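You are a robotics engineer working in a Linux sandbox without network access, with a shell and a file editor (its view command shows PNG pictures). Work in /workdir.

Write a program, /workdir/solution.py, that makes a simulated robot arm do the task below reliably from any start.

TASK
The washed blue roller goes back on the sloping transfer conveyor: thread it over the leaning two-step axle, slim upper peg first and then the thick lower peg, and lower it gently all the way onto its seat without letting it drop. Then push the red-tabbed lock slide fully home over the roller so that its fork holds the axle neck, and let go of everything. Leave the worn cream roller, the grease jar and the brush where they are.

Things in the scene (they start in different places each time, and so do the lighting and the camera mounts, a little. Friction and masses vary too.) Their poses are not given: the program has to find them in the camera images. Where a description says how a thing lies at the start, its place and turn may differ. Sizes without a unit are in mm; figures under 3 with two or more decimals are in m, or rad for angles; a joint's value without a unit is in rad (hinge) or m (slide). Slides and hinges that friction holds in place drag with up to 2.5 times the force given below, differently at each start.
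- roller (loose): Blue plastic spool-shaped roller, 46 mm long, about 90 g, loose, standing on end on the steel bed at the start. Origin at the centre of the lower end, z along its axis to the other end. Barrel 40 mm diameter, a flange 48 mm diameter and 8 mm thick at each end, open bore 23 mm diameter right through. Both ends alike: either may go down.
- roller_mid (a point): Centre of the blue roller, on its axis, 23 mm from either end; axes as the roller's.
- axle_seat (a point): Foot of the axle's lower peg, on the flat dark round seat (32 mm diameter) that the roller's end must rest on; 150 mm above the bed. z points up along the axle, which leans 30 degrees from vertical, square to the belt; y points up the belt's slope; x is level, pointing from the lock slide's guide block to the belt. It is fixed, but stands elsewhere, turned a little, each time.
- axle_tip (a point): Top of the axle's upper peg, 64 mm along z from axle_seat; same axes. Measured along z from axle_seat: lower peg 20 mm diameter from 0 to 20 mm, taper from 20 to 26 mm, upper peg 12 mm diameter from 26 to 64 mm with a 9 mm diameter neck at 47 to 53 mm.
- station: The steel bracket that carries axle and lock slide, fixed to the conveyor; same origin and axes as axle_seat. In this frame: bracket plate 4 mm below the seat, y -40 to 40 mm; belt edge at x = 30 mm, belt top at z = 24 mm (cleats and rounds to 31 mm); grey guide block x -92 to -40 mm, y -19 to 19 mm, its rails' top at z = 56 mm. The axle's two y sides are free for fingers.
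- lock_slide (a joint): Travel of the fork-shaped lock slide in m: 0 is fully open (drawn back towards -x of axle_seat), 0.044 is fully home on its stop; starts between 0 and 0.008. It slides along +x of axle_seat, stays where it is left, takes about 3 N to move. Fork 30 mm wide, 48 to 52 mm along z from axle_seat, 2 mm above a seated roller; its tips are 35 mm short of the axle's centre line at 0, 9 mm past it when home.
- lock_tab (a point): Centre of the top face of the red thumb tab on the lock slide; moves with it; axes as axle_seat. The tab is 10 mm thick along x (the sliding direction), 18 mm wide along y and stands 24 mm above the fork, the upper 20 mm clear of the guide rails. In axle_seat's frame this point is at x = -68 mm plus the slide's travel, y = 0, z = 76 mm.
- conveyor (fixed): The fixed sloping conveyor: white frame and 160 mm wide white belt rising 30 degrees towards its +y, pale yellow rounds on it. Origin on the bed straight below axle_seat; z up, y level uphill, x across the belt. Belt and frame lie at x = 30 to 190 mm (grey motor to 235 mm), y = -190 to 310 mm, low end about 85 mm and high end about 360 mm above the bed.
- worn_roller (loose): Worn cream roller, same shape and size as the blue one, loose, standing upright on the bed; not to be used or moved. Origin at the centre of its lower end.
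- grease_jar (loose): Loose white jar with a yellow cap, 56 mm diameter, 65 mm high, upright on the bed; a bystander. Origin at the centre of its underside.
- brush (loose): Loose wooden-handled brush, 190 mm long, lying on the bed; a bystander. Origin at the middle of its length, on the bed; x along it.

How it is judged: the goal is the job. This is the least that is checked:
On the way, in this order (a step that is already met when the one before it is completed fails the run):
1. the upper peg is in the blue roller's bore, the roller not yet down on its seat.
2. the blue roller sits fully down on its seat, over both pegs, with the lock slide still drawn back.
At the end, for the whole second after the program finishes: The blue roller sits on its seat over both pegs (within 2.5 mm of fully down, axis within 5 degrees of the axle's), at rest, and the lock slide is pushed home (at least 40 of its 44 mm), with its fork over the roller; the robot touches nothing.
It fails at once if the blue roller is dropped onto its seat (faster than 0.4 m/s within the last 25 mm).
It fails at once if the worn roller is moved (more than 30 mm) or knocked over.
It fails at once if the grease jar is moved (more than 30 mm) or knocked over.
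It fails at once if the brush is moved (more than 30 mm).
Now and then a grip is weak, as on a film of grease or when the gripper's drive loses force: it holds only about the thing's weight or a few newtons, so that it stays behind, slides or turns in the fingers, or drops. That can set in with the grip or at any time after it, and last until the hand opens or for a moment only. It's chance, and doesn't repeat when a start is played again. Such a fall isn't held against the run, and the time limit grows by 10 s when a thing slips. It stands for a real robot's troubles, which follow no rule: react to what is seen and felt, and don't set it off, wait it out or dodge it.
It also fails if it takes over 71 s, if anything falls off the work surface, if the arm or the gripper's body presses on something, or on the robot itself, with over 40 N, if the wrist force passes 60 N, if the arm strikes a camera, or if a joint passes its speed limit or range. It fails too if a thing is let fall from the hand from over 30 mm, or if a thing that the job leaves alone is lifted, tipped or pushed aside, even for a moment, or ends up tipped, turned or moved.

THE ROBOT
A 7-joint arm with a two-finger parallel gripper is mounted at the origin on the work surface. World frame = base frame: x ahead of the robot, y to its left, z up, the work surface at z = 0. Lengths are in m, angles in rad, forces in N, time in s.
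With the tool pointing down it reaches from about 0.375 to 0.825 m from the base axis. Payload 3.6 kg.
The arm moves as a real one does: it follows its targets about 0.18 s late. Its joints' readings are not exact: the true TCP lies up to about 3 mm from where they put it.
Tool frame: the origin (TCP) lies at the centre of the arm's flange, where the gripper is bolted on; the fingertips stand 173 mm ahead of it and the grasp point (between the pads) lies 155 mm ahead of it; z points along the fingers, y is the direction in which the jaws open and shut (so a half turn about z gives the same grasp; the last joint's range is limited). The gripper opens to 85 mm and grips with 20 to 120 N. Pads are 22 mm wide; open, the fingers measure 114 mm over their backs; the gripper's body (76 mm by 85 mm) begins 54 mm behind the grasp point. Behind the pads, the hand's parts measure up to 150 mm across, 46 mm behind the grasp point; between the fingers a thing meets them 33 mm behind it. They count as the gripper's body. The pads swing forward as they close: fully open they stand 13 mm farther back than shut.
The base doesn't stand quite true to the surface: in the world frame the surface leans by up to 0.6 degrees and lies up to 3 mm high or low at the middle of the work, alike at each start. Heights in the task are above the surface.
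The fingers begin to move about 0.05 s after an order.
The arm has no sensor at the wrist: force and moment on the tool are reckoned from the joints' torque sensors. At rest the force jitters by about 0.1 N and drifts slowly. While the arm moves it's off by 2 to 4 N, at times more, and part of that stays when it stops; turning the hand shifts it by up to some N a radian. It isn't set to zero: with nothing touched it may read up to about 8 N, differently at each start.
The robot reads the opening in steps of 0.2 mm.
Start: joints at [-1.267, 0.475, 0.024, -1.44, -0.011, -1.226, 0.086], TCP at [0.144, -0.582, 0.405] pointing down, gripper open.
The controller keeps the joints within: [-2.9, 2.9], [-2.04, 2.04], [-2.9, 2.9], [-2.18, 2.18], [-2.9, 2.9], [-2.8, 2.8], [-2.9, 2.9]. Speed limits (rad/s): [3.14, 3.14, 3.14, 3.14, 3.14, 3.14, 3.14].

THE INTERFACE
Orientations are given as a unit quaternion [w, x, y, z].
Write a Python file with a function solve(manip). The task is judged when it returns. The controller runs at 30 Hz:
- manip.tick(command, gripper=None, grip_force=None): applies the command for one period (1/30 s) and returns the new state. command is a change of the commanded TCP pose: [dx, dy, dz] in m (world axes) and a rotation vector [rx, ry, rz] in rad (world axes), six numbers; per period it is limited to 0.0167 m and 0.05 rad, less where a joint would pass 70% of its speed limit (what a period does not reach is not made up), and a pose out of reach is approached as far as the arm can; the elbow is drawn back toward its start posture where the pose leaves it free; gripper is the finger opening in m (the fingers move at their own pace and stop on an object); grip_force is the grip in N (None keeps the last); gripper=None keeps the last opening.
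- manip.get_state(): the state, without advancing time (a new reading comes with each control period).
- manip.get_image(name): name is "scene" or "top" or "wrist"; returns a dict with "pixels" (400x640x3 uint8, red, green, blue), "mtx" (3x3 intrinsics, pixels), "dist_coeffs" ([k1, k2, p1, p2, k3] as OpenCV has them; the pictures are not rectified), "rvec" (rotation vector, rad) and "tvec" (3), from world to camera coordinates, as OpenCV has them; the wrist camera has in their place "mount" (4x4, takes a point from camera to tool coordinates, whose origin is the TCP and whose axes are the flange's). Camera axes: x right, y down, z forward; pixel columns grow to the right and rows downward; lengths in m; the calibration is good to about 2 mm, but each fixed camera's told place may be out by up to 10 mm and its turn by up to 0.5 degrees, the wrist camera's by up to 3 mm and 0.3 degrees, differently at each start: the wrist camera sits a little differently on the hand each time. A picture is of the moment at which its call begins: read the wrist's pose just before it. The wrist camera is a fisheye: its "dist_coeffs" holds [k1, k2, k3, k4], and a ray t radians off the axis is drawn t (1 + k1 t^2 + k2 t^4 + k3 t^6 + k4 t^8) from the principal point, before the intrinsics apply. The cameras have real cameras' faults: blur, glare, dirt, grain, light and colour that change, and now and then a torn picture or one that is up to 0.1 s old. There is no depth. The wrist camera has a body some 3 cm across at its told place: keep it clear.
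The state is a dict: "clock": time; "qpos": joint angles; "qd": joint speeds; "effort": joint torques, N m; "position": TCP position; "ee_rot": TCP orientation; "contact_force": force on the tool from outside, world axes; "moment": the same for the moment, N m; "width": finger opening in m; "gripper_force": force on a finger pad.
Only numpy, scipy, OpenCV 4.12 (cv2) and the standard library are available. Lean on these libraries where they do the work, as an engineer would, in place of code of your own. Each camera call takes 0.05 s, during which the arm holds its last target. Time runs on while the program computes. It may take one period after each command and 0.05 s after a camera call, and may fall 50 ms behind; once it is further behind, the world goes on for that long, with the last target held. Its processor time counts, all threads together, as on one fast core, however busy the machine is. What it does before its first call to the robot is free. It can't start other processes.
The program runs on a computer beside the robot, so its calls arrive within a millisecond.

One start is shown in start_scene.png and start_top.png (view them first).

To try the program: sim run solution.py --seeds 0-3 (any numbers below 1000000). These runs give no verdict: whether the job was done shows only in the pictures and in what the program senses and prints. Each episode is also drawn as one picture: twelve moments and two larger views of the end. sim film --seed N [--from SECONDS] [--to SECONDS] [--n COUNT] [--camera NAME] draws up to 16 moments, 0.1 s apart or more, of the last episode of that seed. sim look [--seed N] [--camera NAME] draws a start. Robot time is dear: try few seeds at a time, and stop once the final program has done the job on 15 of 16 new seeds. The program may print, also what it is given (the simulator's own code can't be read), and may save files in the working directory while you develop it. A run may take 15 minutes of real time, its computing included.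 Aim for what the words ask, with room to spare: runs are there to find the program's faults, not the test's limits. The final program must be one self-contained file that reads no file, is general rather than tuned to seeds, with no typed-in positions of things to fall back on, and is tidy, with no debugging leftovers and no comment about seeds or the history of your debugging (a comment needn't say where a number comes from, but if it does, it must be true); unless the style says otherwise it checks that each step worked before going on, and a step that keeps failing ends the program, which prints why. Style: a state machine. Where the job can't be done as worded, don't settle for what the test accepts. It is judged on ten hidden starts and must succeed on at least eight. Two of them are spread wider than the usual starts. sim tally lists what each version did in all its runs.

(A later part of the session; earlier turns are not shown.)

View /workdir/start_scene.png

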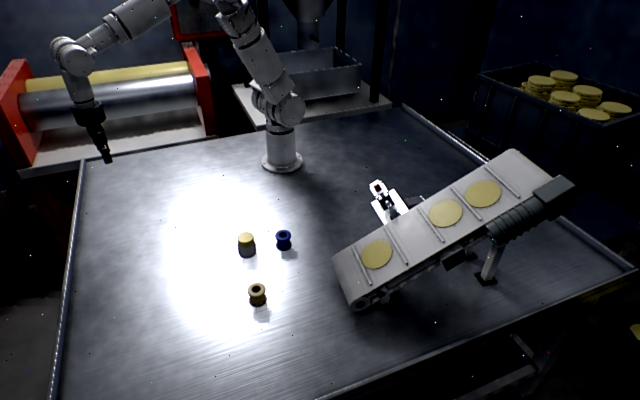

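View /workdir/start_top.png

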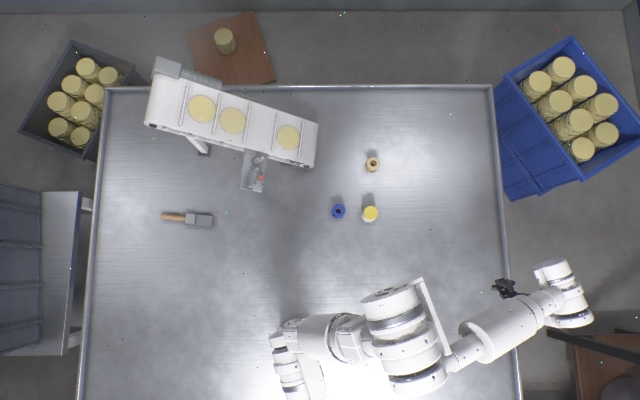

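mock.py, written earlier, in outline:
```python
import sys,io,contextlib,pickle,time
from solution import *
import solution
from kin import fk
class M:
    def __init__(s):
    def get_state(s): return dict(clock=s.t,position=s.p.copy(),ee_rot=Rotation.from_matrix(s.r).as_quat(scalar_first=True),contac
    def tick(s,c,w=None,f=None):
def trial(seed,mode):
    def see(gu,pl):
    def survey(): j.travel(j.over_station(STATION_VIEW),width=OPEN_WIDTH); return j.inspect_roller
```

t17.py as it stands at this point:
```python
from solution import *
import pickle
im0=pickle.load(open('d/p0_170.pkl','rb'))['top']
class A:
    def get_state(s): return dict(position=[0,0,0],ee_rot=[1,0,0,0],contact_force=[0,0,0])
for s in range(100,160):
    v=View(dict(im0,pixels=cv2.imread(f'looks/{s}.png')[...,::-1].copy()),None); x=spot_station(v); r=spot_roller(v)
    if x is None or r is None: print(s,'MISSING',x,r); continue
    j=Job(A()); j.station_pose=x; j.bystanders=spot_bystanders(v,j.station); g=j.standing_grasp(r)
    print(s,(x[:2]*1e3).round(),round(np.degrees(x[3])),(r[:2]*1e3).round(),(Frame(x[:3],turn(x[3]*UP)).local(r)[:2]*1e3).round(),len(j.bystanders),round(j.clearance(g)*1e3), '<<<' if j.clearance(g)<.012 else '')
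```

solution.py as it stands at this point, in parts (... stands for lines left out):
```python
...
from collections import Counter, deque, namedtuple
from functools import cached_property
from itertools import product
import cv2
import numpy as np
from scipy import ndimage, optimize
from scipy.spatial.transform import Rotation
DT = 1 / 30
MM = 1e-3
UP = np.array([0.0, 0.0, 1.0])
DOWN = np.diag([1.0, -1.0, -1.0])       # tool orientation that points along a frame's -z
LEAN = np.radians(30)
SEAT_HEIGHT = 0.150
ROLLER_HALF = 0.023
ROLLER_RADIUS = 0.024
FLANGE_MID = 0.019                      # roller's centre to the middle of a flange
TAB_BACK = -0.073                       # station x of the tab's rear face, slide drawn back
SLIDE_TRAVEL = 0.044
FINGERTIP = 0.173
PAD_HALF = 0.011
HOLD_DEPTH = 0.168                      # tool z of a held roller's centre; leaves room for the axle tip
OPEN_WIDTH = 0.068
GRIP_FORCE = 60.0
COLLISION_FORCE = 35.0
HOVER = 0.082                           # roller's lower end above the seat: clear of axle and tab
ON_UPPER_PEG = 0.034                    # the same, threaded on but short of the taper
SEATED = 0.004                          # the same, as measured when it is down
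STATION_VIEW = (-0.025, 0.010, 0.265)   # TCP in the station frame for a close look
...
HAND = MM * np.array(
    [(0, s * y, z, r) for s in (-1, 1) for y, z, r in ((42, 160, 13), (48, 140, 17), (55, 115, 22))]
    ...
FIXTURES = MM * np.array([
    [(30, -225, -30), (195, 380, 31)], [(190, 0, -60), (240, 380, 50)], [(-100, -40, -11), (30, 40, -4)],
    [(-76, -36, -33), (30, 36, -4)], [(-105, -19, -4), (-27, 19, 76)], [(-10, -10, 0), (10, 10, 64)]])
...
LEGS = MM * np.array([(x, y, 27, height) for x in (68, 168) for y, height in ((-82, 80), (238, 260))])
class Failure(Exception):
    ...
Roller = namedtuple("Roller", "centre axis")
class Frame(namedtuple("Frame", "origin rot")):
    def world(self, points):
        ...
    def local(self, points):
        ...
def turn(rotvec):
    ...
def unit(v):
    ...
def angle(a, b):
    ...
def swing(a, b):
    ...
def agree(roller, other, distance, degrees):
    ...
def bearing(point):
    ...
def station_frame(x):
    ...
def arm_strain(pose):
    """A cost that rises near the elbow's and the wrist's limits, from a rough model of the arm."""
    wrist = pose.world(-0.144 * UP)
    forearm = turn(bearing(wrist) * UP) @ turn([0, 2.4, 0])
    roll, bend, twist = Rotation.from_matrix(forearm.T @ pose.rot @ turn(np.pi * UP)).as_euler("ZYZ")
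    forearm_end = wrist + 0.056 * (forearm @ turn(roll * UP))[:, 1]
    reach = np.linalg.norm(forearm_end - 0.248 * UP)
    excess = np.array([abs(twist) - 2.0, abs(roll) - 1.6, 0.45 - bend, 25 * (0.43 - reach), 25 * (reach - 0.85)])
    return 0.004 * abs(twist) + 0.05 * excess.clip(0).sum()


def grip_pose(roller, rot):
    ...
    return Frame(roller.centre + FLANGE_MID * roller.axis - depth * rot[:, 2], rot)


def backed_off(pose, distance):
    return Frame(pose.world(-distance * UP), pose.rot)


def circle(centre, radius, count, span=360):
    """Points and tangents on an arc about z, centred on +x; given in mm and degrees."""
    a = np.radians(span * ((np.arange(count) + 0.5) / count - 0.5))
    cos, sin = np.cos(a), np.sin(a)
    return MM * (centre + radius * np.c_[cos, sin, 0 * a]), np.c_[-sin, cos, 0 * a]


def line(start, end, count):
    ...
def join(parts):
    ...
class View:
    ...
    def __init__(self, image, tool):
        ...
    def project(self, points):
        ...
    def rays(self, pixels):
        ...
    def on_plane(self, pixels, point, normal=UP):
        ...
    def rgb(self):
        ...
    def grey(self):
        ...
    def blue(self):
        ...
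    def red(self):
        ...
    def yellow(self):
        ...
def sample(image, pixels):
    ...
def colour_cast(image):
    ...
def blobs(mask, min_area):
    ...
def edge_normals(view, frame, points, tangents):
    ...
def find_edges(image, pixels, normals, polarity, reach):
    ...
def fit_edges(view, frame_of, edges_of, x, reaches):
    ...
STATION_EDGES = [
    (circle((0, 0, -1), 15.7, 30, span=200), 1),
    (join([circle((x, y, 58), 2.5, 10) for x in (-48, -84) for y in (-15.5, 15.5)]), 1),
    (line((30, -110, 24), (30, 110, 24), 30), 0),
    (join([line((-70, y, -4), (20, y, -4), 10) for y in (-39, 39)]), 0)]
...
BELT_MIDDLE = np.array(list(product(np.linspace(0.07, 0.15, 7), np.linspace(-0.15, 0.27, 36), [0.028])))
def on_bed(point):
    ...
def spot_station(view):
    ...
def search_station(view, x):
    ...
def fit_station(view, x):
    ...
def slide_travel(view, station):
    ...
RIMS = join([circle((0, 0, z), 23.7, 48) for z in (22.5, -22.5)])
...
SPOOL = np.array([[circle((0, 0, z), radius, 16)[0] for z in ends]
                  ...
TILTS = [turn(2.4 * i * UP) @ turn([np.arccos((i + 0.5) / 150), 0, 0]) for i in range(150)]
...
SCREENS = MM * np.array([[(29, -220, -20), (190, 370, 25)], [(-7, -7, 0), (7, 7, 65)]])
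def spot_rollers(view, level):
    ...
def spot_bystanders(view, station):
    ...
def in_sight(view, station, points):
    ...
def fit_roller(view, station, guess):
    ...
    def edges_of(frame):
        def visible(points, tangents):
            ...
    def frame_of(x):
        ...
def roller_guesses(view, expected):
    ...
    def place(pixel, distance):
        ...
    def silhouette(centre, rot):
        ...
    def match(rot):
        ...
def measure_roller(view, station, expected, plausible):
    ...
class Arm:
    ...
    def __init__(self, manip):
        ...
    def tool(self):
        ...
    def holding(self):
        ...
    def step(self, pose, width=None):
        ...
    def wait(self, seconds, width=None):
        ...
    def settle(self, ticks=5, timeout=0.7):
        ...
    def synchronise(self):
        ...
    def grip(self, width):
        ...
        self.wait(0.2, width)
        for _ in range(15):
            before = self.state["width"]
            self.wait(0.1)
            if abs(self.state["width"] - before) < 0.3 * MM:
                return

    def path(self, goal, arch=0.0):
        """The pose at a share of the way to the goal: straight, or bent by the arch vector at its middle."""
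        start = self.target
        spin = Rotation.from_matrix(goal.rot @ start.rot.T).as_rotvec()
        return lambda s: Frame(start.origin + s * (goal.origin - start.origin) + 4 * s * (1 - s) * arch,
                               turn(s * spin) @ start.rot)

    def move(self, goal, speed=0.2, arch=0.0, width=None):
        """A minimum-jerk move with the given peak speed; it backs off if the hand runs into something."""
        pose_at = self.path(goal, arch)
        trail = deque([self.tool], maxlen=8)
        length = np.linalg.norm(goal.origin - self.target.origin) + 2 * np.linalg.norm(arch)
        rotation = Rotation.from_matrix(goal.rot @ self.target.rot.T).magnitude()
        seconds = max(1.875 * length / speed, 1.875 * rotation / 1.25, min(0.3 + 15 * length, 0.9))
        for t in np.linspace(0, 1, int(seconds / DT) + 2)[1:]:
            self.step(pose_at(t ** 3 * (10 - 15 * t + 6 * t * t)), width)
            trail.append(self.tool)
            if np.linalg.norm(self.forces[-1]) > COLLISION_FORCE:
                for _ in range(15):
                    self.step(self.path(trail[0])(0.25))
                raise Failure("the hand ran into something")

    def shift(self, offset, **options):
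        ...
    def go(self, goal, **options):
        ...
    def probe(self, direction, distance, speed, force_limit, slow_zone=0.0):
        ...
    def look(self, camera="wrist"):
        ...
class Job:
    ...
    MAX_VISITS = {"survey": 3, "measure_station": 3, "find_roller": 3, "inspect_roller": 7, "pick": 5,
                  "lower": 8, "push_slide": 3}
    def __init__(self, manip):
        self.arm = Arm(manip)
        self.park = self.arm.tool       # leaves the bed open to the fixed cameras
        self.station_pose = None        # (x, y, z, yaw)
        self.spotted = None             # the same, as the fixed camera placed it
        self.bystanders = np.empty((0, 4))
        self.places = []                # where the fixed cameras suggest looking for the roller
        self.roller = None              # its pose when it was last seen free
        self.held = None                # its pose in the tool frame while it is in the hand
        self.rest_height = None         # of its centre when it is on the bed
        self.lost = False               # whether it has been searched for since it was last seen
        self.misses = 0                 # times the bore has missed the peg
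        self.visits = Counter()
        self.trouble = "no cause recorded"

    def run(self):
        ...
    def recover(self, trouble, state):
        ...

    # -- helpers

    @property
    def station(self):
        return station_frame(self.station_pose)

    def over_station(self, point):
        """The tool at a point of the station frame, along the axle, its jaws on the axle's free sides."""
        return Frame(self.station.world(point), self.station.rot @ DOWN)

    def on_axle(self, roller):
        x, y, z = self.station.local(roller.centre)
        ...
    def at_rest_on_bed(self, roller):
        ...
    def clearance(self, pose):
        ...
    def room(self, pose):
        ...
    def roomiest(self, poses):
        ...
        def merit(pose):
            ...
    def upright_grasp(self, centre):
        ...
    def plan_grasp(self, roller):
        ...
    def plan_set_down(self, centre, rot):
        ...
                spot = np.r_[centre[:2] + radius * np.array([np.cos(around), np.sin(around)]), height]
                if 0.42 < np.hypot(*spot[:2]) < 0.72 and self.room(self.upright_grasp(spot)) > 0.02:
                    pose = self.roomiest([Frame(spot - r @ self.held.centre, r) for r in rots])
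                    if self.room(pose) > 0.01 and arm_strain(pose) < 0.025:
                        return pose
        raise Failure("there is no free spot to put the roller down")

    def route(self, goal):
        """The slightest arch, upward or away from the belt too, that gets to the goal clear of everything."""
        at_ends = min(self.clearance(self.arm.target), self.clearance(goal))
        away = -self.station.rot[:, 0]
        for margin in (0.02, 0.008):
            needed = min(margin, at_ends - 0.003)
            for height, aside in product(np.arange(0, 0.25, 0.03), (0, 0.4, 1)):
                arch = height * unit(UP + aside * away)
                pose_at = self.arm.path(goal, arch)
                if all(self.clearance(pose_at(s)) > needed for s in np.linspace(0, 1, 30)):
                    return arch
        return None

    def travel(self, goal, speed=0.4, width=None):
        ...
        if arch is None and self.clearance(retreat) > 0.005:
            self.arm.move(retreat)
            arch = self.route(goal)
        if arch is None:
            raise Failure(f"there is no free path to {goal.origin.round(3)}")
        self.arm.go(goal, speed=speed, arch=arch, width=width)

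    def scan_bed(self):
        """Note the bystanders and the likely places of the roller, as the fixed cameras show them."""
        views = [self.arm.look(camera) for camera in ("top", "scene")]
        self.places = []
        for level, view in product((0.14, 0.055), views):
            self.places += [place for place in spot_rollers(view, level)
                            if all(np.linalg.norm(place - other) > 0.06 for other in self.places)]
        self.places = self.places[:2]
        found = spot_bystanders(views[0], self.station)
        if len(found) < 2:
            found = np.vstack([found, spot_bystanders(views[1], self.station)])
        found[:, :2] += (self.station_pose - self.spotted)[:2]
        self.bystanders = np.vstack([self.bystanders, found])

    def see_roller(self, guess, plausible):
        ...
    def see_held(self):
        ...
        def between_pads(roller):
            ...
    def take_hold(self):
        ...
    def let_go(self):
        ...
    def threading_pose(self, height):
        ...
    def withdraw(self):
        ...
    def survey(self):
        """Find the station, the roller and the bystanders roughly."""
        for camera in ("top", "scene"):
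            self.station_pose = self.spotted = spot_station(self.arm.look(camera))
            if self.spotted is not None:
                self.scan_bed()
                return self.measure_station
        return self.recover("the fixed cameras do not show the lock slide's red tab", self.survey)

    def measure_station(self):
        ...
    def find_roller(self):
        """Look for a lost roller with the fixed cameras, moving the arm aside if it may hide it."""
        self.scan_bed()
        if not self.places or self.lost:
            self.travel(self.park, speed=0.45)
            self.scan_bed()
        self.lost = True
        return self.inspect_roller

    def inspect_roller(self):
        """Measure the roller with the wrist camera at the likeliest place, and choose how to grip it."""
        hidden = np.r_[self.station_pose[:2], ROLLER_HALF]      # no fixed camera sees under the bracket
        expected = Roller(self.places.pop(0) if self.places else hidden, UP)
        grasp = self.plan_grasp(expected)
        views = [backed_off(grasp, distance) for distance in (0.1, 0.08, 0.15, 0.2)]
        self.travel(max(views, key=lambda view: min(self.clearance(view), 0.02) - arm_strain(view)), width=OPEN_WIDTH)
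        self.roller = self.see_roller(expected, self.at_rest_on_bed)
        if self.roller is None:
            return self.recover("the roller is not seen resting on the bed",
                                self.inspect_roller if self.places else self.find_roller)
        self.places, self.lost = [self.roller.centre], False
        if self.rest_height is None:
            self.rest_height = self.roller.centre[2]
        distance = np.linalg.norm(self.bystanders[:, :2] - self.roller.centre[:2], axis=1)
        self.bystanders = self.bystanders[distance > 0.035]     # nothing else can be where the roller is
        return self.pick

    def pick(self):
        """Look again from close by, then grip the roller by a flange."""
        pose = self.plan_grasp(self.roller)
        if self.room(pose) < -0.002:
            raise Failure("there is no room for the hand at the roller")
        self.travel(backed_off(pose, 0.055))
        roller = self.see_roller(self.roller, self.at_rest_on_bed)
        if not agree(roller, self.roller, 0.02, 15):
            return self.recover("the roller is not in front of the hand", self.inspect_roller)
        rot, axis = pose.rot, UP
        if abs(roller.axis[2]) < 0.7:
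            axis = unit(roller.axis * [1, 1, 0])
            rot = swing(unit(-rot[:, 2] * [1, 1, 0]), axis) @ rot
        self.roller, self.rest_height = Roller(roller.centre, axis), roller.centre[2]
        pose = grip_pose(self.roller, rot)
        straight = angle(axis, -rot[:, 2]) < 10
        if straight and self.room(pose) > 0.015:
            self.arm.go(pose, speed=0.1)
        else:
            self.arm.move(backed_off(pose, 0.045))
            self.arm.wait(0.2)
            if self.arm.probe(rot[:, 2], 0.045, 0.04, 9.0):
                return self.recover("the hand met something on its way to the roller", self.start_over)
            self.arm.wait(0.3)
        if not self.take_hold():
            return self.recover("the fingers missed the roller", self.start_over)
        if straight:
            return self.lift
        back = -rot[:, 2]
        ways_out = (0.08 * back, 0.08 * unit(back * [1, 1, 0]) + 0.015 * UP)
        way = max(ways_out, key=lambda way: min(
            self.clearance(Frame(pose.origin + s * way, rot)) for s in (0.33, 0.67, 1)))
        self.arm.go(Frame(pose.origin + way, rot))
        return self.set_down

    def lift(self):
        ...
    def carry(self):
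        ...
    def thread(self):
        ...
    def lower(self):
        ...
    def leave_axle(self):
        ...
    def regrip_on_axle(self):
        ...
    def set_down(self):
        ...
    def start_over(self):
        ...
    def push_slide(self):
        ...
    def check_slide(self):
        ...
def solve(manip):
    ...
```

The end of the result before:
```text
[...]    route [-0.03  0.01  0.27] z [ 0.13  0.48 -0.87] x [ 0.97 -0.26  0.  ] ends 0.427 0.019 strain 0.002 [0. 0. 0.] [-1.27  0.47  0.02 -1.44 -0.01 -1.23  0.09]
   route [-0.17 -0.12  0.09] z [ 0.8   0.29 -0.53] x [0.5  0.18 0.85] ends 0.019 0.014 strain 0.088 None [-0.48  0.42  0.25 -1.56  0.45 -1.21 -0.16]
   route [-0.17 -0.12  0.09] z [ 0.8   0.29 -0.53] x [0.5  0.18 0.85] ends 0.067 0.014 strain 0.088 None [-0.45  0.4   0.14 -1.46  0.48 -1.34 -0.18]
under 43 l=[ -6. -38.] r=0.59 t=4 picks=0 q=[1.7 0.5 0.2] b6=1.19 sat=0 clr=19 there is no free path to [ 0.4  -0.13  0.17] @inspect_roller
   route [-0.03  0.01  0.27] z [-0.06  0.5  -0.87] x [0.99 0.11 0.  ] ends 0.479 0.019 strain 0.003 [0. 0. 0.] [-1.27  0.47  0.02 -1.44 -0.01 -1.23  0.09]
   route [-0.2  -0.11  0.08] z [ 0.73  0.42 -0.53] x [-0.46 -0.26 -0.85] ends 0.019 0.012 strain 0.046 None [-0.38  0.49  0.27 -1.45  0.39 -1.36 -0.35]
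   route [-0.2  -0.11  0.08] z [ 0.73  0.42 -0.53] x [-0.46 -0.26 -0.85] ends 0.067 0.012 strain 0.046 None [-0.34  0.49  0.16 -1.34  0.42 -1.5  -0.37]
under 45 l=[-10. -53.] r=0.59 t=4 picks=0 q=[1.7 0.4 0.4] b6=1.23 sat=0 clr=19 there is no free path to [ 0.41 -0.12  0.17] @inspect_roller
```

```bash
cd /workdir; python3 - <<'E'
s=open('solution.py').read()
def rep(a,b):
    global s
    assert s.count(a)==1,(a,s.count(a)); s=s.replace(a,b)
rep('''    excess = np.array([abs(twist) - 2.0, abs(roll) - 1.6, 0.45 - bend, 25 * (0.43 - reach), 25 * (reach - 0.85)])
''','''    excess = np.array([abs(twist) - 2.1, abs(roll) - 1.6, 3 * (0.5 - bend), 30 * (0.435 - reach),
                       30 * (reach - 0.85)])
''')
rep("for margin in (0.02, 0.008):","for margin in (0.02, 0.008, 0.003):")
rep('''        back = -rot[:, 2]
        ways_out = (0.08 * back, 0.08 * unit(back * [1, 1, 0]) + 0.015 * UP)
        way = max(ways_out, key=lambda way: min(
            self.clearance(Frame(pose.origin + s * way, rot)) for s in (0.33, 0.67, 1)))
''','''        back = unit(-rot[:, 2] * [1, 1, 0])
        ways_out = [out * back + up * UP for out, up in product((0.07, 0.04), (0.05, 0.03, 0.015))]
        way = max(ways_out, key=lambda way: min(
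            0.01, *(self.clearance(Frame(pose.origin + s * way, rot)) for s in (0.33, 0.67, 1))))
''')
open('solution.py','w').write(s)
E
OMP_NUM_THREADS=1 python3 mock.py 48 under lying > o.txt; grep -v ' ok$' o.txt | grep -v 'no room'; echo; grep -E 'clr=-' o.txt | grep ' ok$'; grep ' ok$' o.txt | cut -c1-5 | uniq -c;  cat solution.py harness.py > dev.py; sim run dev.py --seeds 27,142,131,149 | cut -c1-150
```

```text
under 11 l=[   9. -137.] r=0.52 t=7 picks=1 q=[2.2 0.5 0.4] b6=0.22 sat=37 clr=5 the arm cannot reach [ 0.43  -0.101  0.239] @pick
under 23 l=[-122.  -26.] r=0.49 t=29 picks=1 q=[2.2 2.9 2.9] b6=0.01 sat=538 clr=-48 the arm cannot reach [ 0.422 -0.028  0.291] @inspect_roller
under 29 l=[ -98. -125.] r=0.39 t=12 picks=1 q=[2.2 0.5 0.4] b6=0.46 sat=120 clr=-2 the arm cannot reach [ 0.382 -0.089  0.191] @pick
under 34 l=[-36. -58.] r=0.43 t=10 picks=1 q=[2.2 0.7 1.8] b6=0.49 sat=80 clr=-8 the arm cannot reach [ 0.376 -0.03   0.239] @pick
under 35 l=[  11. -132.] r=0.59 t=5 picks=1 q=[2.  0.4 0.5] b6=0.66 sat=0 clr=19 there is no free path to [ 0.499 -0.111  0.239] @pick
under 43 l=[ -6. -38.] r=0.59 t=10 picks=0 q=[2.2 2.  2.9] b6=0.69 sat=160 clr=-12 the arm cannot reach [ 0.402 -0.129  0.168] @inspect_roller
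under 45 l=[-10. -53.] r=0.59 t=4 picks=0 q=[1.7 0.4 0.4] b6=1.23 sat=0 clr=19 there is no free path to [ 0.411 -0.116  0.168] @inspect_roller
lying 8 l=[ 104. -292.] r=0.61 t=11 picks=1 q=[2.2 0.5 1. ] b6=0.00 sat=165 clr=19 the arm cannot reach [ 0.478 -0.083  0.202] @pick
lying 13 l=[-295. -567.] r=0.58 t=18 picks=1 q=[2.2 0.7 0.9] b6=0.01 sat=115 clr=19 the arm cannot reach [ 0.382 -0.347  0.166] @set_down
lying 15 l=[-212. -407.] r=0.41 t=10 picks=1 q=[2.2 1.  2.3] b6=0.53 sat=146 clr=19 the arm cannot reach [ 0.25  -0.25   0.202] @pick
lying 29 l=[ -38. -493.] r=0.57 t=17 picks=1 q=[2.2 0.8 1.5] b6=0.01 sat=54 clr=19 the arm cannot reach [ 0.303 -0.402  0.166] @set_down
lying 31 l=[-163. -142.] r=0.52 t=16 picks=1 q=[2.2 0.7 1.6] b6=0.01 sat=83 clr=13 the arm cannot reach [ 0.434 -0.224  0.166] @set_down
lying 38 l=[-21. -89.] r=0.56 t=11 picks=1 q=[2.2 2.2 2.8] b6=0.45 sat=254 clr=16 the arm cannot reach [ 0.395 -0.07   0.174] @pick
lying 40 l=[-309. -247.] r=0.39 t=24 picks=1 q=[2.2 0.6 2.9] b6=0.43 sat=215 clr=2 the arm cannot reach [ 0.292 -0.301  0.14 ] @set_down
lying 46 l=[-98. -61.] r=0.56 t=18 picks=1 q=[2.2 1.8 2.9] b6=0.00 sat=526 clr=-22 the arm cannot reach [0.47  0.119 0.174] @pick

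under 24 l=[-59. -43.] r=0.48 t=22 picks=2 q=[1.8 0.6 0.8] b6=0.67 sat=0 clr=-25 ok
under 37 l=[-28. -89.] r=0.57 t=22 picks=2 q=[2.2 0.7 1.8] b6=0.35 sat=0 clr=-21 ok
lying 17 l=[-179. -368.] r=0.58 t=67 picks=5 q=[2.1 1.6 2.9] b6=0.48 sat=2 clr=-14 ok
     39 under
     29 lying
seed 27: ran (56.95 s, 0.42 s of it while the program computed)
  peaks (forces smoothed over 0.04 s; joint_speed as a share of its limit): {'wrist_N': 18.39, 'joint_speed': 0.24}
  printed:
      0.0 s  survey
      0.1 s  measure_station
      5.5 s  inspect_roller
                tool [ 12.4   9.  329.7] 54.2 st [  11.6  -73.1 -108. ] w 68.0 0 [0.97, 0.97, 0.97, 0.97, 1.0, 1.0]
      9.8 s  pick
                tool [ 16.    1.3 215.4] 56.0 st [  10.6  -66.  -107.6] w 68.0 0 [1.0, 1.0]
     16.0 s  set_down
                tool [ 17.6   1.8 167.1] 56.3 st [  -3.8    7.7 -114.3] w 45.2 61 [0.92, 0.95]
     19.3 s  start_over
     20.6 s  inspect_roller
                tool [  1.9  -1.1 272.4] 0.5 st [-111.9   37.9 -172.8] w 68.0 0 [0.87, 0.91]
     22.8 s  pick
                tool [ -0.7   0.2 222.2] 1.0 st [-112.    37.7 -171.6] w 68.0 0 [0.9, 0.91]
     25.9 s  lift
                tool [ -0.3   1.6 166.9] 0.6 st [-110.8   37.5 -170.2] w 45.7 45 [0.87, 0.89]
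                tool [ -0.5   1.6 178.7] 0.7 st [-111.1   36.9 -170.2] w 46.8 2 [0.87, 0.83]
             the roller slips in the fingers
     26.9 s  set_down
                tool [ -0.6   1.6 179. ] 0.5 st [-111.    36.8 -170.3] w 46.8 2 [0.85, 0.85]
     27.8 s  start_over
     29.1 s  inspect_roller
                tool [  0.   -1.2 269. ] 0.6 st [-109.8   36.8 -172.3] w 68.0 0 [0.89, 0.9]
     30.4 s  pick
                tool [ -0.5   0.2 222. ] 1.1 st [-109.8   37.  -171. ] w 68.0 0 [0.93, 0.93]
     33.6 s  lift
                tool [ -0.6   1.7 167.3] 0.5 st [-108.5   36.5 -169.7] w 45.6 60 [0.89, 0.88]
                tool [ -0.7   1.6 167.6] 0.5 st [-109.    41.7 -160.1] w 45.6 61 [0.9, 0.91]
     35.5 s  carry
                tool [  0.5   2.1 166.5] 0.6 st [  1.4  -0.7 105.7] w 45.6 61 [0.85, 0.87]
     38.5 s  thread
     42.0 s  lower
                tool [  1.2   2.2 165.9] 1.1 st [ 0.7 -0.5 56.8] w 45.6 61 [0.74, 0.72]
     45.4 s  lower
                tool [ -0.6   1.7 167.6] 0.9 st [-1.6 -0.2 21.6] w 45.6 62 [0.78, 0.8]
     45.5 s  leave_axle
                tool [ 14.1  11.  254.1] 0.9 st [-0.7 -1.4 22.3] w 68.0 0 [0.93, 0.93]
     48.4 s  push_slide
     55.5 s  check_slide
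    Done: the roller is on its seat and the slide is home (43.8 mm).
    key 33014 station [569.2   0.9 150.2] -3.8 by 13 q max [1.3 1.  0.5 2.  0.9 1.5 0.8] q6 -0.6
seed 142: ran (8.08 s, 0.23 s of it while the program computed)
  peaks (forces smoothed over 0.04 s; joint_speed as a share of its limit): {'wrist_N': 1.24, 'joint_speed': 0.17}
  printed:
      0.0 s  survey
      0.1 s  measure_station
      5.6 s  inspect_roller
    Stopped: there is no free path to [0.6 0.5 0.2]
    key 11034 station [557.8  -2.2 152.3] 12.3 by 13 q max [1.3 0.5 0.5 1.6 0.3 1.5 0.5] q6 -1.22
seed 131: ran (47.55 s, 0.18 s of it while the program computed)
  peaks (forces smoothed over 0.04 s; joint_speed as a share of its limit): {'wrist_N': 17.12, 'joint_speed': 0.29}
  printed:
      0.0 s  survey
      0.1 s  measure_station
      5.3 s  inspect_roller
                tool [  9.7  -8.9 379.4] 37.0 st [-127.9 -139.   -72.6] w 68.0 0 [0.98, 0.97, 0.97, 0.97, 0.99, 0.98]
      7.7 s  pick
                tool [ 11.2   0.9 225.7] 36.8 st [-127.4 -139.8  -69.6] w 68.0 0 [0.8, 0.82]
     13.8 s  set_down
                tool [ 11.6  -1.6 171.9] 36.3 st [ -73.4 -153.5   -2.9] w 45.2 61 [0.87, 0.83]
     17.9 s  start_over
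     19.3 s  inspect_roller
                tool [ -6.2  -2.3 270.5] 0.4 st [ -71.6 -210.4  -30.2] w 68.0 0 [0.98, 0.99]
     23.2 s  pick
                tool [  1.1   0.5 221.3] 0.5 st [ -71.3 -210.2  -28.6] w 68.0 0 [0.98, 0.98]
     26.5 s  lift
                tool [  1.2  -1.1 167. ] 0.4 st [ -70.8 -208.9  -28.1] w 45.6 61 [0.88, 0.9]
                tool [  1.   -1.1 167.3] 0.5 st [ -70.3 -203.1  -18.4] w 45.6 61 [0.91, 0.9]
     28.4 s  carry
                tool [  1.6  -1.  166.4] 0.5 st [  0.3   2.  105. ] w 45.6 61 [0.9, 0.9]
     30.4 s  thread
     33.2 s  lower
                tool [  1.5  -1.1 166.5] 0.5 st [-0.1  0.5 56.8] w 45.6 61 [0.83, 0.83]
     36.5 s  lower
                tool [  1.5  -1.1 165.7] 1.3 st [-0.  -1.5 24.5] w 45.6 62 [0.78, 0.78]
     36.5 s  leave_axle
                tool [ 14.4  11.1 252.1] 0.2 st [ 0.1 -1.5 23.4] w 68.0 0 [0.93, 0.95]
     39.2 s  push_slide
     46.1 s  check_slide
    Done: the roller is on its seat and the slide is home (43.8 mm).
    key 20797 station [601.4  40.2 151.5] -8.0 by 13 q max [1.3 0.8 0.4 2.1 1.3 1.7 1.1] q6 -0.53
seed 149: ran (33.27 s, 0.34 s of it while the program computed)
  peaks (forces smoothed over 0.04 s; joint_speed as a share of its limit): {'wrist_N': 19.38, 'joint_speed': 0.22}
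  printed:
      0.0 s  survey
      0.3 s  measure_station
      6.3 s  inspect_roller
                tool [  1.5  -8.  265.8] 0.6 st [-275.2 -266.7    4.6] w 68.0 0 [0.98, 0.95, 0.95, 0.97, 0.99, 0.99]
      8.5 s  pick
                tool [ -0.1   0.6 223.1] 0.5 st [-275.6 -267.1    4.9] w 68.0 0 [1.0, 1.0]
     11.7 s  lift
                tool [  0.1  -1.  167.8] 0.5 st [-274.9 -266.6    5.2] w 45.6 58 [0.96, 0.98]
                tool [  0.3  -0.8 167.9] 0.1 st [-275.1 -260.7   14.6] w 45.4 61 [0.9, 0.9]
     13.6 s  carry
                tool [ -0.7  -1.  168.9] 0.6 st [ -1.4  -1.8 105.2] w 45.4 61 [0.93, 0.94]
     16.0 s  thread
     18.8 s  lower
                tool [ -0.8  -1.1 169. ] 0.7 st [-0.   0.5 56.6] w 45.4 61 [0.93, 0.96]
     22.2 s  lower
                tool [ -0.7  -1.1 168.9] 0.4 st [-0.2 -0.7 22.4] w 45.4 62 [0.87, 0.9]
     22.2 s  leave_axle
                tool [ 14.8  10.8 252.2] 0.1 st [-0.1 -1.5 23. ] w 68.0 0 [0.99, 0.99]
     24.9 s  push_slide
     31.8 s  check_slide
    Done: the roller is on its seat and the slide is home (43.8 mm).
    key 40644 station [602.6  41.8 154.6] 6.7 by 13 q max [1.3 0.6 0.5 2.1 0.4 1.5 0.5] q6 -0.52
seed 27 drawn, picture: /workdir/pics/film_30_27.png
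seed 131 drawn, picture: /workdir/pics/film_30_131.png
seed 142 drawn, picture: /workdir/pics/film_30_142.png
seed 149 drawn, picture: /workdir/pics/film_30_149.png
4 run
```

View /workdir/pics/film_30_27.png

View /workdir/pics/film_30_142.png

```bash
cd /workdir; cat > t22.py <<'E'
from mock import *
np.set_printoptions(precision=3,suppress=True)
d=pickle.load(open('d/r_11034.pkl','rb')); m=M(); j=Job(m); m.j=j; j.station_pose=d['x']; j.bystanders=d['by']; j.arm.target=j.over_station(STATION_VIEW)
print(d['by'][:4])
for n,st,im in d['ims'][1:3]: print(n,[list(spot_rollers(View(im,None),l)) for l in (.14,.055)])
g=j.plan_grasp(Roller(np.r_[d['x'][:2],.023],UP)); print(g,j.room(g))
for k in (.08,.1,.15,.2):
    b=backed_off(g,k); print(k,b.origin,j.clearance(b),arm_strain(b),j.route(b))
E
python3 t22.py
```

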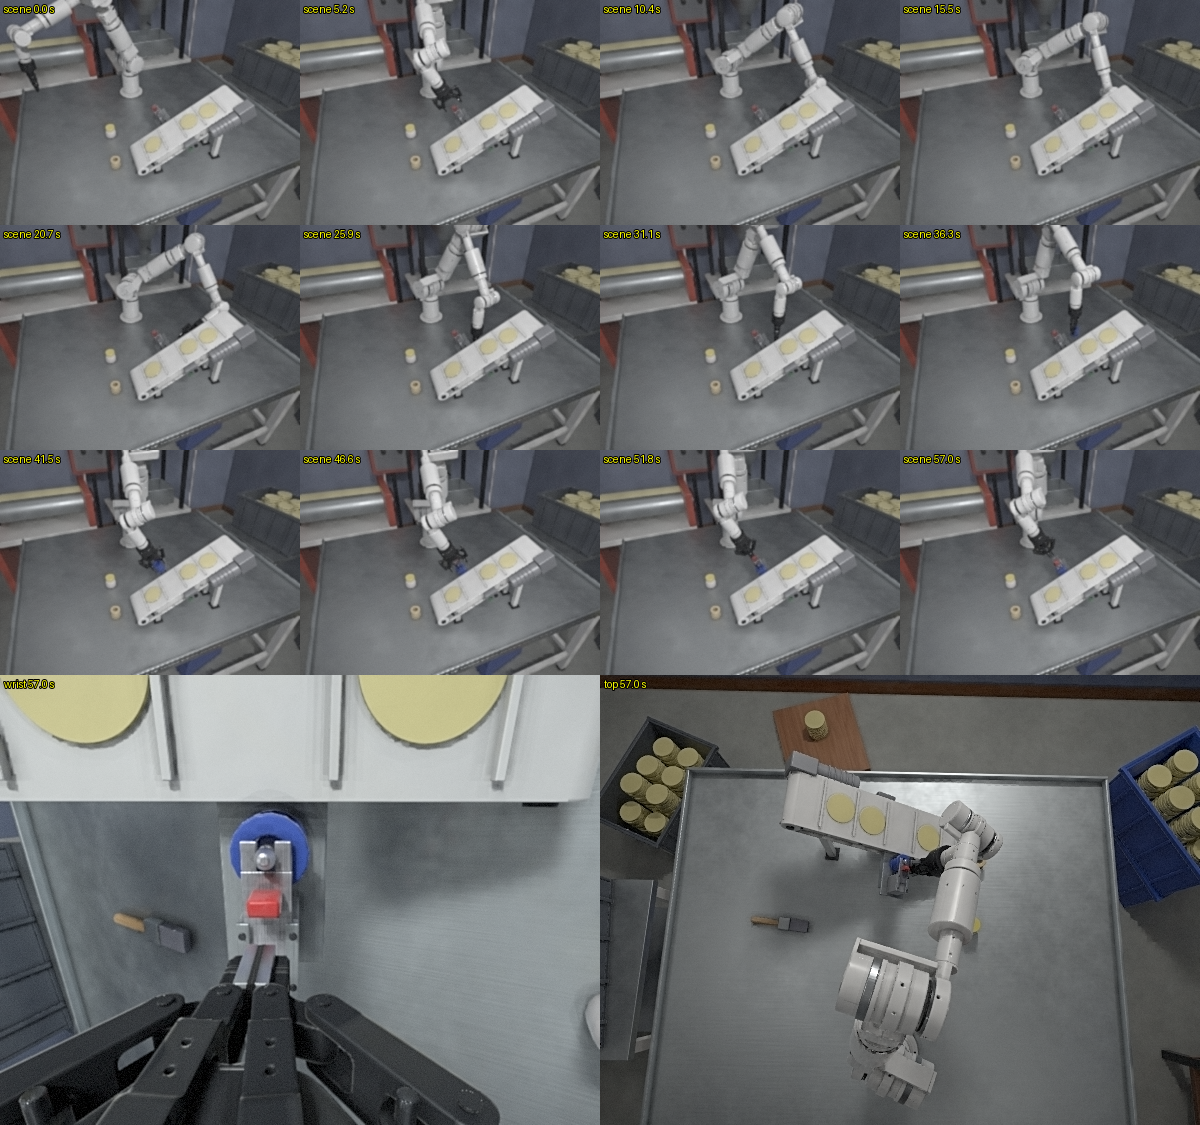

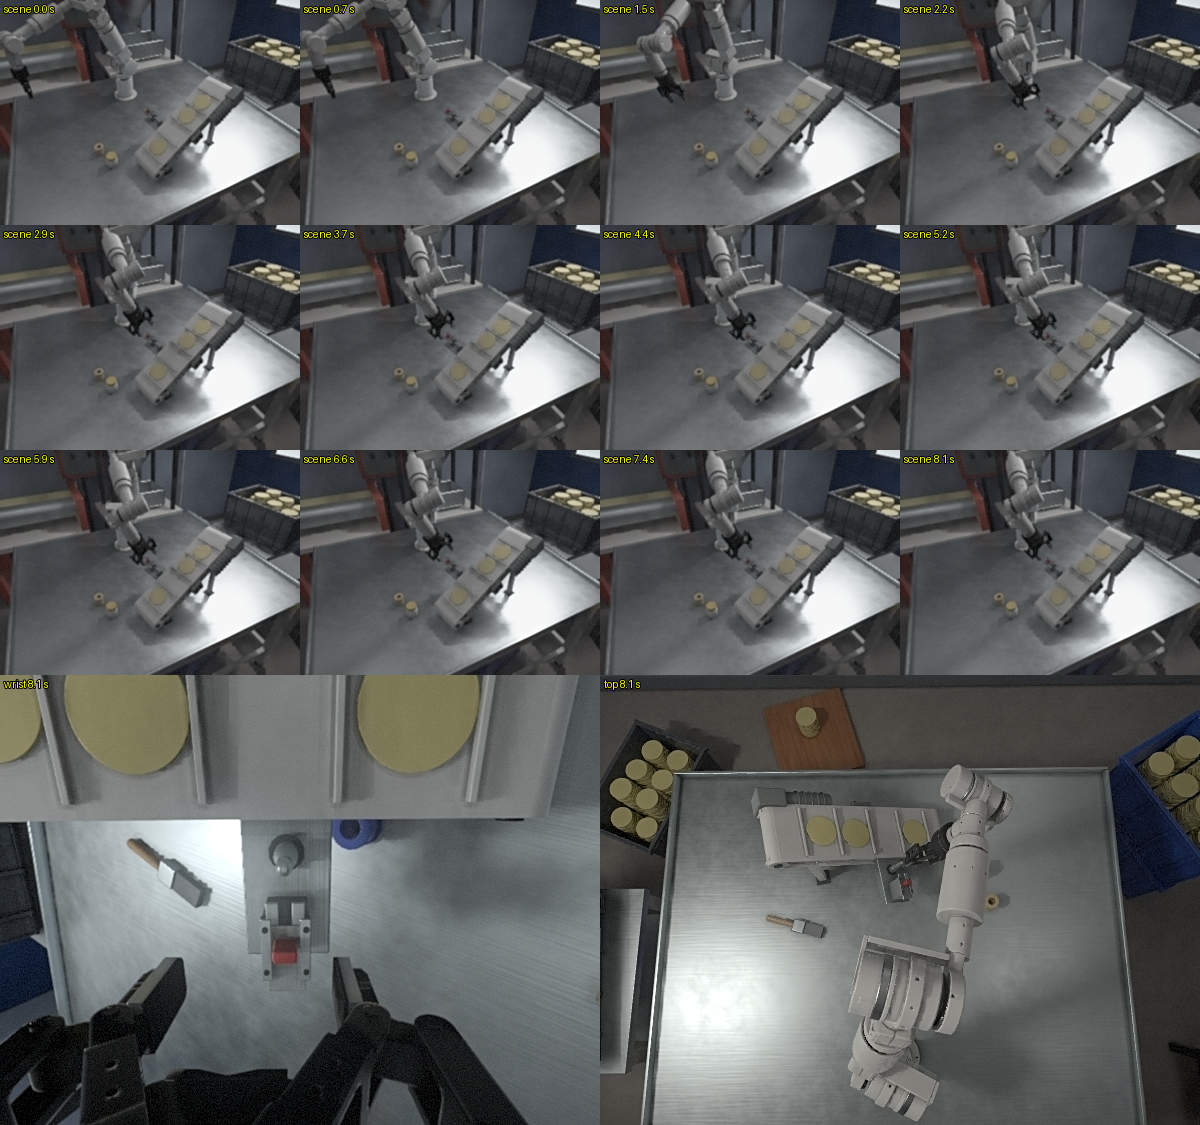

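```text
[[ 0.582 -0.288  0.032  0.068]
 [ 0.473 -0.318  0.032  0.068]
 [ 0.385  0.226  0.03   0.035]
 [ 0.392  0.251  0.03   0.035]]
top [[], []]
scene [[], [array([0.603, 0.353, 0.023]), array([0.418, 0.047, 0.023])]]
Frame(origin=array([0.512, 0.124, 0.126]), rot=array([[-0.181,  0.94 ,  0.29 ],
       [ 0.498,  0.342, -0.797],
       [-0.848,  0.   , -0.53 ]])) 0.010908409141319728
0.08 [0.489 0.187 0.168] 0.012828954659563158 0.0029746024885176523 None
0.1 [0.483 0.203 0.179] 0.01576848691530533 0.002929512619091887 None
0.15 [0.468 0.243 0.205] 0.02595381363921695 0.002815274352539982 [-0.104 -0.023  0.106]
0.2 [0.454 0.283 0.232] -3.7315847962338805e-05 0.002700345915377988 [-0.033 -0.007  0.084]
```

```bash
cd /workdir; python3 - <<'E'
s=open('solution.py').read()
def rep(a,b):
    global s
    assert s.count(a)==1,(a,s.count(a)); s=s.replace(a,b)
def span(a,b,new):
    global s
    i=s.index(a); j=s.index(b,i); s=s[:i]+new+s[j:]
span("    def path(self","    def move(","")
rep('''def circle(centre''','''def path(start, goal, arch=0.0):
    """The pose at a share of the way from start to goal: straight, or bent by the arch vector at its middle."""
    spin = Rotation.from_matrix(goal.rot @ start.rot.T).as_rotvec()
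    return lambda s: Frame(start.origin + s * (goal.origin - start.origin) + 4 * s * (1 - s) * arch,
                           turn(s * spin) @ start.rot)


def circle(centre''')
rep("self.path(goal, arch)\n        trail","path(self.target, goal, arch)\n        trail")
rep("self.path(trail[0])(0.25)","path(self.target, trail[0])(0.25)")
span("    def route(self","    def scan_bed",'''    def free_arch(self, start, goal, margin):
        """The slightest arch, upward or away from the belt too, that keeps the margin; None if there is none."""
        needed = min(margin, self.clearance(start) - 0.003, self.clearance(goal) - 0.003)
        for height, aside in product(np.arange(0, 0.2, 0.03), (0, 0.4, 1)):
            arch = height * unit(UP - aside * self.station.rot[:, 0])
            pose_at = path(start, goal, arch)
            if all(self.clearance(pose_at(s)) > needed for s in np.linspace(0, 1, 30)):
                return arch
        return None

    def route(self, goal):
        """A free way to the goal as a list of (pose, arch), direct or through one more pose; or None."""
        start, away = self.arm.target, -self.station.rot[:, 0]
        vias = [backed_off(start, 0.06), backed_off(goal, 0.07), Frame(goal.origin + 0.1 * UP, goal.rot),
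                Frame(goal.origin + 0.06 * away + 0.15 * UP, goal.rot)]
        ways = [[goal]] + [[via, goal] for via in vias if self.clearance(via) > 0.01 and arm_strain(via) < 0.03]
        for margin, stops in product((0.02, 0.008), ways):
            arches = [self.free_arch(a, b, margin) for a, b in zip([start] + stops, stops)]
            if all(arch is not None for arch in arches):
                return list(zip(stops, arches))
        return None

    def travel(self, goal, speed=0.4, width=None):
        route = self.route(goal)
        if route is None:
            raise Failure(f"there is no free path to {goal.origin.round(3)}")
        for stop, arch in route:
            self.arm.go(stop, speed=speed, arch=arch, width=width)

''')
rep('''        self.places = []
        for level, view in product((0.14, 0.055), views):
''','''        self.places = []
        for view, level in zip(views + views[:1], (0.14, 0.14, 0.055)):
''')
rep('''        views = [backed_off(grasp, distance) for distance in (0.1, 0.08, 0.15, 0.2)]
        self.travel(max(views, key=lambda view: min(self.clearance(view), 0.02) - arm_strain(view)), width=OPEN_WIDTH)
        self.roller = self.see_roller(expected, self.at_rest_on_bed)
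        if self.roller is None:
            return self.recover("the roller is not seen resting on the bed",
                                self.inspect_roller if self.places else self.find_roller)
''','''        views = sorted((backed_off(grasp, distance) for distance in (0.1, 0.08, 0.15, 0.2)),
                       key=lambda view: round(arm_strain(view) - min(self.clearance(view), 0.02), 3))
        view = next((view for view in views if self.clearance(view) > 0.005 and self.route(view)), None)
        if view is None:
            return self.recover("there is no room to look at the roller", search_on)
        self.travel(view, width=OPEN_WIDTH)
        self.roller = self.see_roller(expected, self.at_rest_on_bed)
        if self.roller is None:
            return self.recover("the roller is not seen resting on the bed", search_on)
''')
rep('''        expected = Roller(self.places.pop(0) if self.places else hidden, UP)
''','''        expected = Roller(self.places.pop(0) if self.places else hidden, UP)
        search_on = self.inspect_roller if self.places else self.find_roller
''')
rep('''            self.scan_bed()
        self.lost = True
''','''            self.scan_bed()
        if self.lost:
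            self.places = self.places[:1] + [self.under_bracket]
        self.lost = True
''')
rep('''        hidden = np.r_[self.station_pose[:2], ROLLER_HALF]      # no fixed camera sees under the bracket
''','')
rep("if self.places else hidden,","if self.places else self.under_bracket,")
rep('''    def over_station(self''','''    @property
    def under_bracket(self):
        """The place on the bed that neither fixed camera can see."""
        return np.r_[self.station_pose[:2], ROLLER_HALF]

    def over_station(self''')
open('solution.py','w').write(s)
E
cat > t23.py <<'E'
from solution import *
import pickle,glob
im0=pickle.load(open('d/p0_170.pkl','rb'))['top']; n=0
for s in range(100,160):
    v=View(dict(im0,pixels=cv2.imread(f'looks/{s}.png')[...,::-1].copy()),None); a,b=[len(list(spot_rollers(v,l))) for l in (.14,.055)]
    if (a,b)!=(1,1): print(s,a,b)
for f in glob.glob('d/r_*'):
    for n,st,im in pickle.load(open(f,'rb'))['ims'][:3]:
        if n=='scene': print(f,[len(list(spot_rollers(View(im,None),l))) for l in (.14,.055)])
E
python3 t23.py; OMP_NUM_THREADS=1 python3 mock.py 48 under lying free > o.txt 2>&1; grep -v ' ok$' o.txt | grep -v 'no room for'; echo; grep -E 'clr=-' o.txt | grep ' ok$'; grep ' ok$' o.txt | cut -c1-4 | uniq -c
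```

```text
102 1 2
108 0 1
110 0 1
115 0 1
125 0 1
135 1 2
139 1 2
142 0 0
148 0 1
149 1 3
152 0 1
156 0 1
d/r_20797.pkl [1, 1]
d/r_11034.pkl [0, 2]
d/r_44215.pkl [1, 1]
d/r_45708.pkl [1, 2]
d/r_40644.pkl [1, 1]
d/r_33014.pkl [0, 0]
under 11 l=[   9. -137.] r=0.52 t=4 picks=1 q=[2.2 0.5 0.4] b6=0.59 sat=0 clr=19 there is no free path to [ 0.43  -0.101  0.239] @pick
under 23 l=[-122.  -26.] r=0.49 t=29 picks=1 q=[2.2 2.9 2.9] b6=0.00 sat=537 clr=-48 the arm cannot reach [ 0.422 -0.028  0.291] @inspect_roller
under 29 l=[ -98. -125.] r=0.39 t=12 picks=1 q=[2.2 0.5 0.4] b6=0.46 sat=120 clr=-2 the arm cannot reach [ 0.382 -0.089  0.191] @pick
under 34 l=[-36. -58.] r=0.43 t=10 picks=1 q=[2.2 0.7 1.8] b6=0.49 sat=80 clr=-8 the arm cannot reach [ 0.376 -0.03   0.239] @pick
under 35 l=[  11. -132.] r=0.59 t=4 picks=1 q=[2.  0.4 0.5] b6=0.66 sat=0 clr=19 there is no free path to [ 0.499 -0.111  0.239] @pick
under 43 l=[ -6. -38.] r=0.59 t=9 picks=0 q=[2.2 2.  2.9] b6=0.65 sat=186 clr=-13 the arm cannot reach [ 0.386 -0.135  0.179] @inspect_roller
under 45 l=[-10. -53.] r=0.59 t=10 picks=0 q=[2.2 1.8 0.4] b6=0.92 sat=73 clr=11 the arm cannot reach [ 0.397 -0.125  0.179] @inspect_roller
lying 8 l=[ 104. -292.] r=0.61 t=11 picks=1 q=[2.2 0.5 1. ] b6=0.00 sat=165 clr=19 the arm cannot reach [ 0.478 -0.083  0.202] @pick
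lying 13 l=[-295. -567.] r=0.58 t=18 picks=1 q=[2.2 0.7 0.9] b6=0.01 sat=115 clr=19 the arm cannot reach [ 0.382 -0.347  0.166] @set_down
lying 15 l=[-212. -407.] r=0.41 t=10 picks=1 q=[2.2 1.  2.3] b6=0.53 sat=146 clr=19 the arm cannot reach [ 0.25  -0.25   0.202] @pick
lying 29 l=[ -38. -493.] r=0.57 t=17 picks=1 q=[2.2 0.8 1.5] b6=0.01 sat=54 clr=19 the arm cannot reach [ 0.303 -0.402  0.166] @set_down
lying 31 l=[-163. -142.] r=0.52 t=16 picks=1 q=[2.2 0.7 1.6] b6=0.01 sat=83 clr=13 the arm cannot reach [ 0.434 -0.224  0.166] @set_down
lying 38 l=[-21. -89.] r=0.56 t=11 picks=1 q=[2.2 2.2 2.8] b6=0.46 sat=253 clr=19 the arm cannot reach [ 0.395 -0.07   0.174] @pick
lying 40 l=[-309. -247.] r=0.39 t=24 picks=1 q=[2.2 0.6 2.9] b6=0.43 sat=215 clr=2 the arm cannot reach [ 0.292 -0.301  0.14 ] @set_down
free 38 l=[-21. -89.] r=0.56 t=21 picks=2 q=[2.1 1.4 2.2] b6=0.47 sat=10 clr=13 there is no free path to [ 0.584 -0.074  0.386] @carry
free 40 l=[-309. -247.] r=0.39 t=10 picks=1 q=[2.2 0.4 0.2] b6=0.47 sat=65 clr=19 the arm cannot reach [ 0.37  -0.13   0.191] @pick
free 47 l=[-234. -211.] r=0.38 t=9 picks=1 q=[2.2 0.4 0.1] b6=0.62 sat=42 clr=19 the arm cannot reach [ 0.384 -0.014  0.246] @pick

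under 24 l=[-59. -43.] r=0.48 t=22 picks=2 q=[1.8 0.6 0.8] b6=0.67 sat=0 clr=-25 ok
under 37 l=[-28. -89.] r=0.57 t=22 picks=2 q=[2.2 0.7 1.8] b6=0.35 sat=0 clr=-21 ok
lying 17 l=[-179. -368.] r=0.58 t=67 picks=5 q=[2.1 1.6 2.9] b6=0.48 sat=2 clr=-14 ok
free 45 l=[ -10. -339.] r=0.65 t=23 picks=2 q=[1.8 0.5 1.2] b6=0.87 sat=0 clr=-26 ok
     39 unde
     29 lyin
     45 free
```

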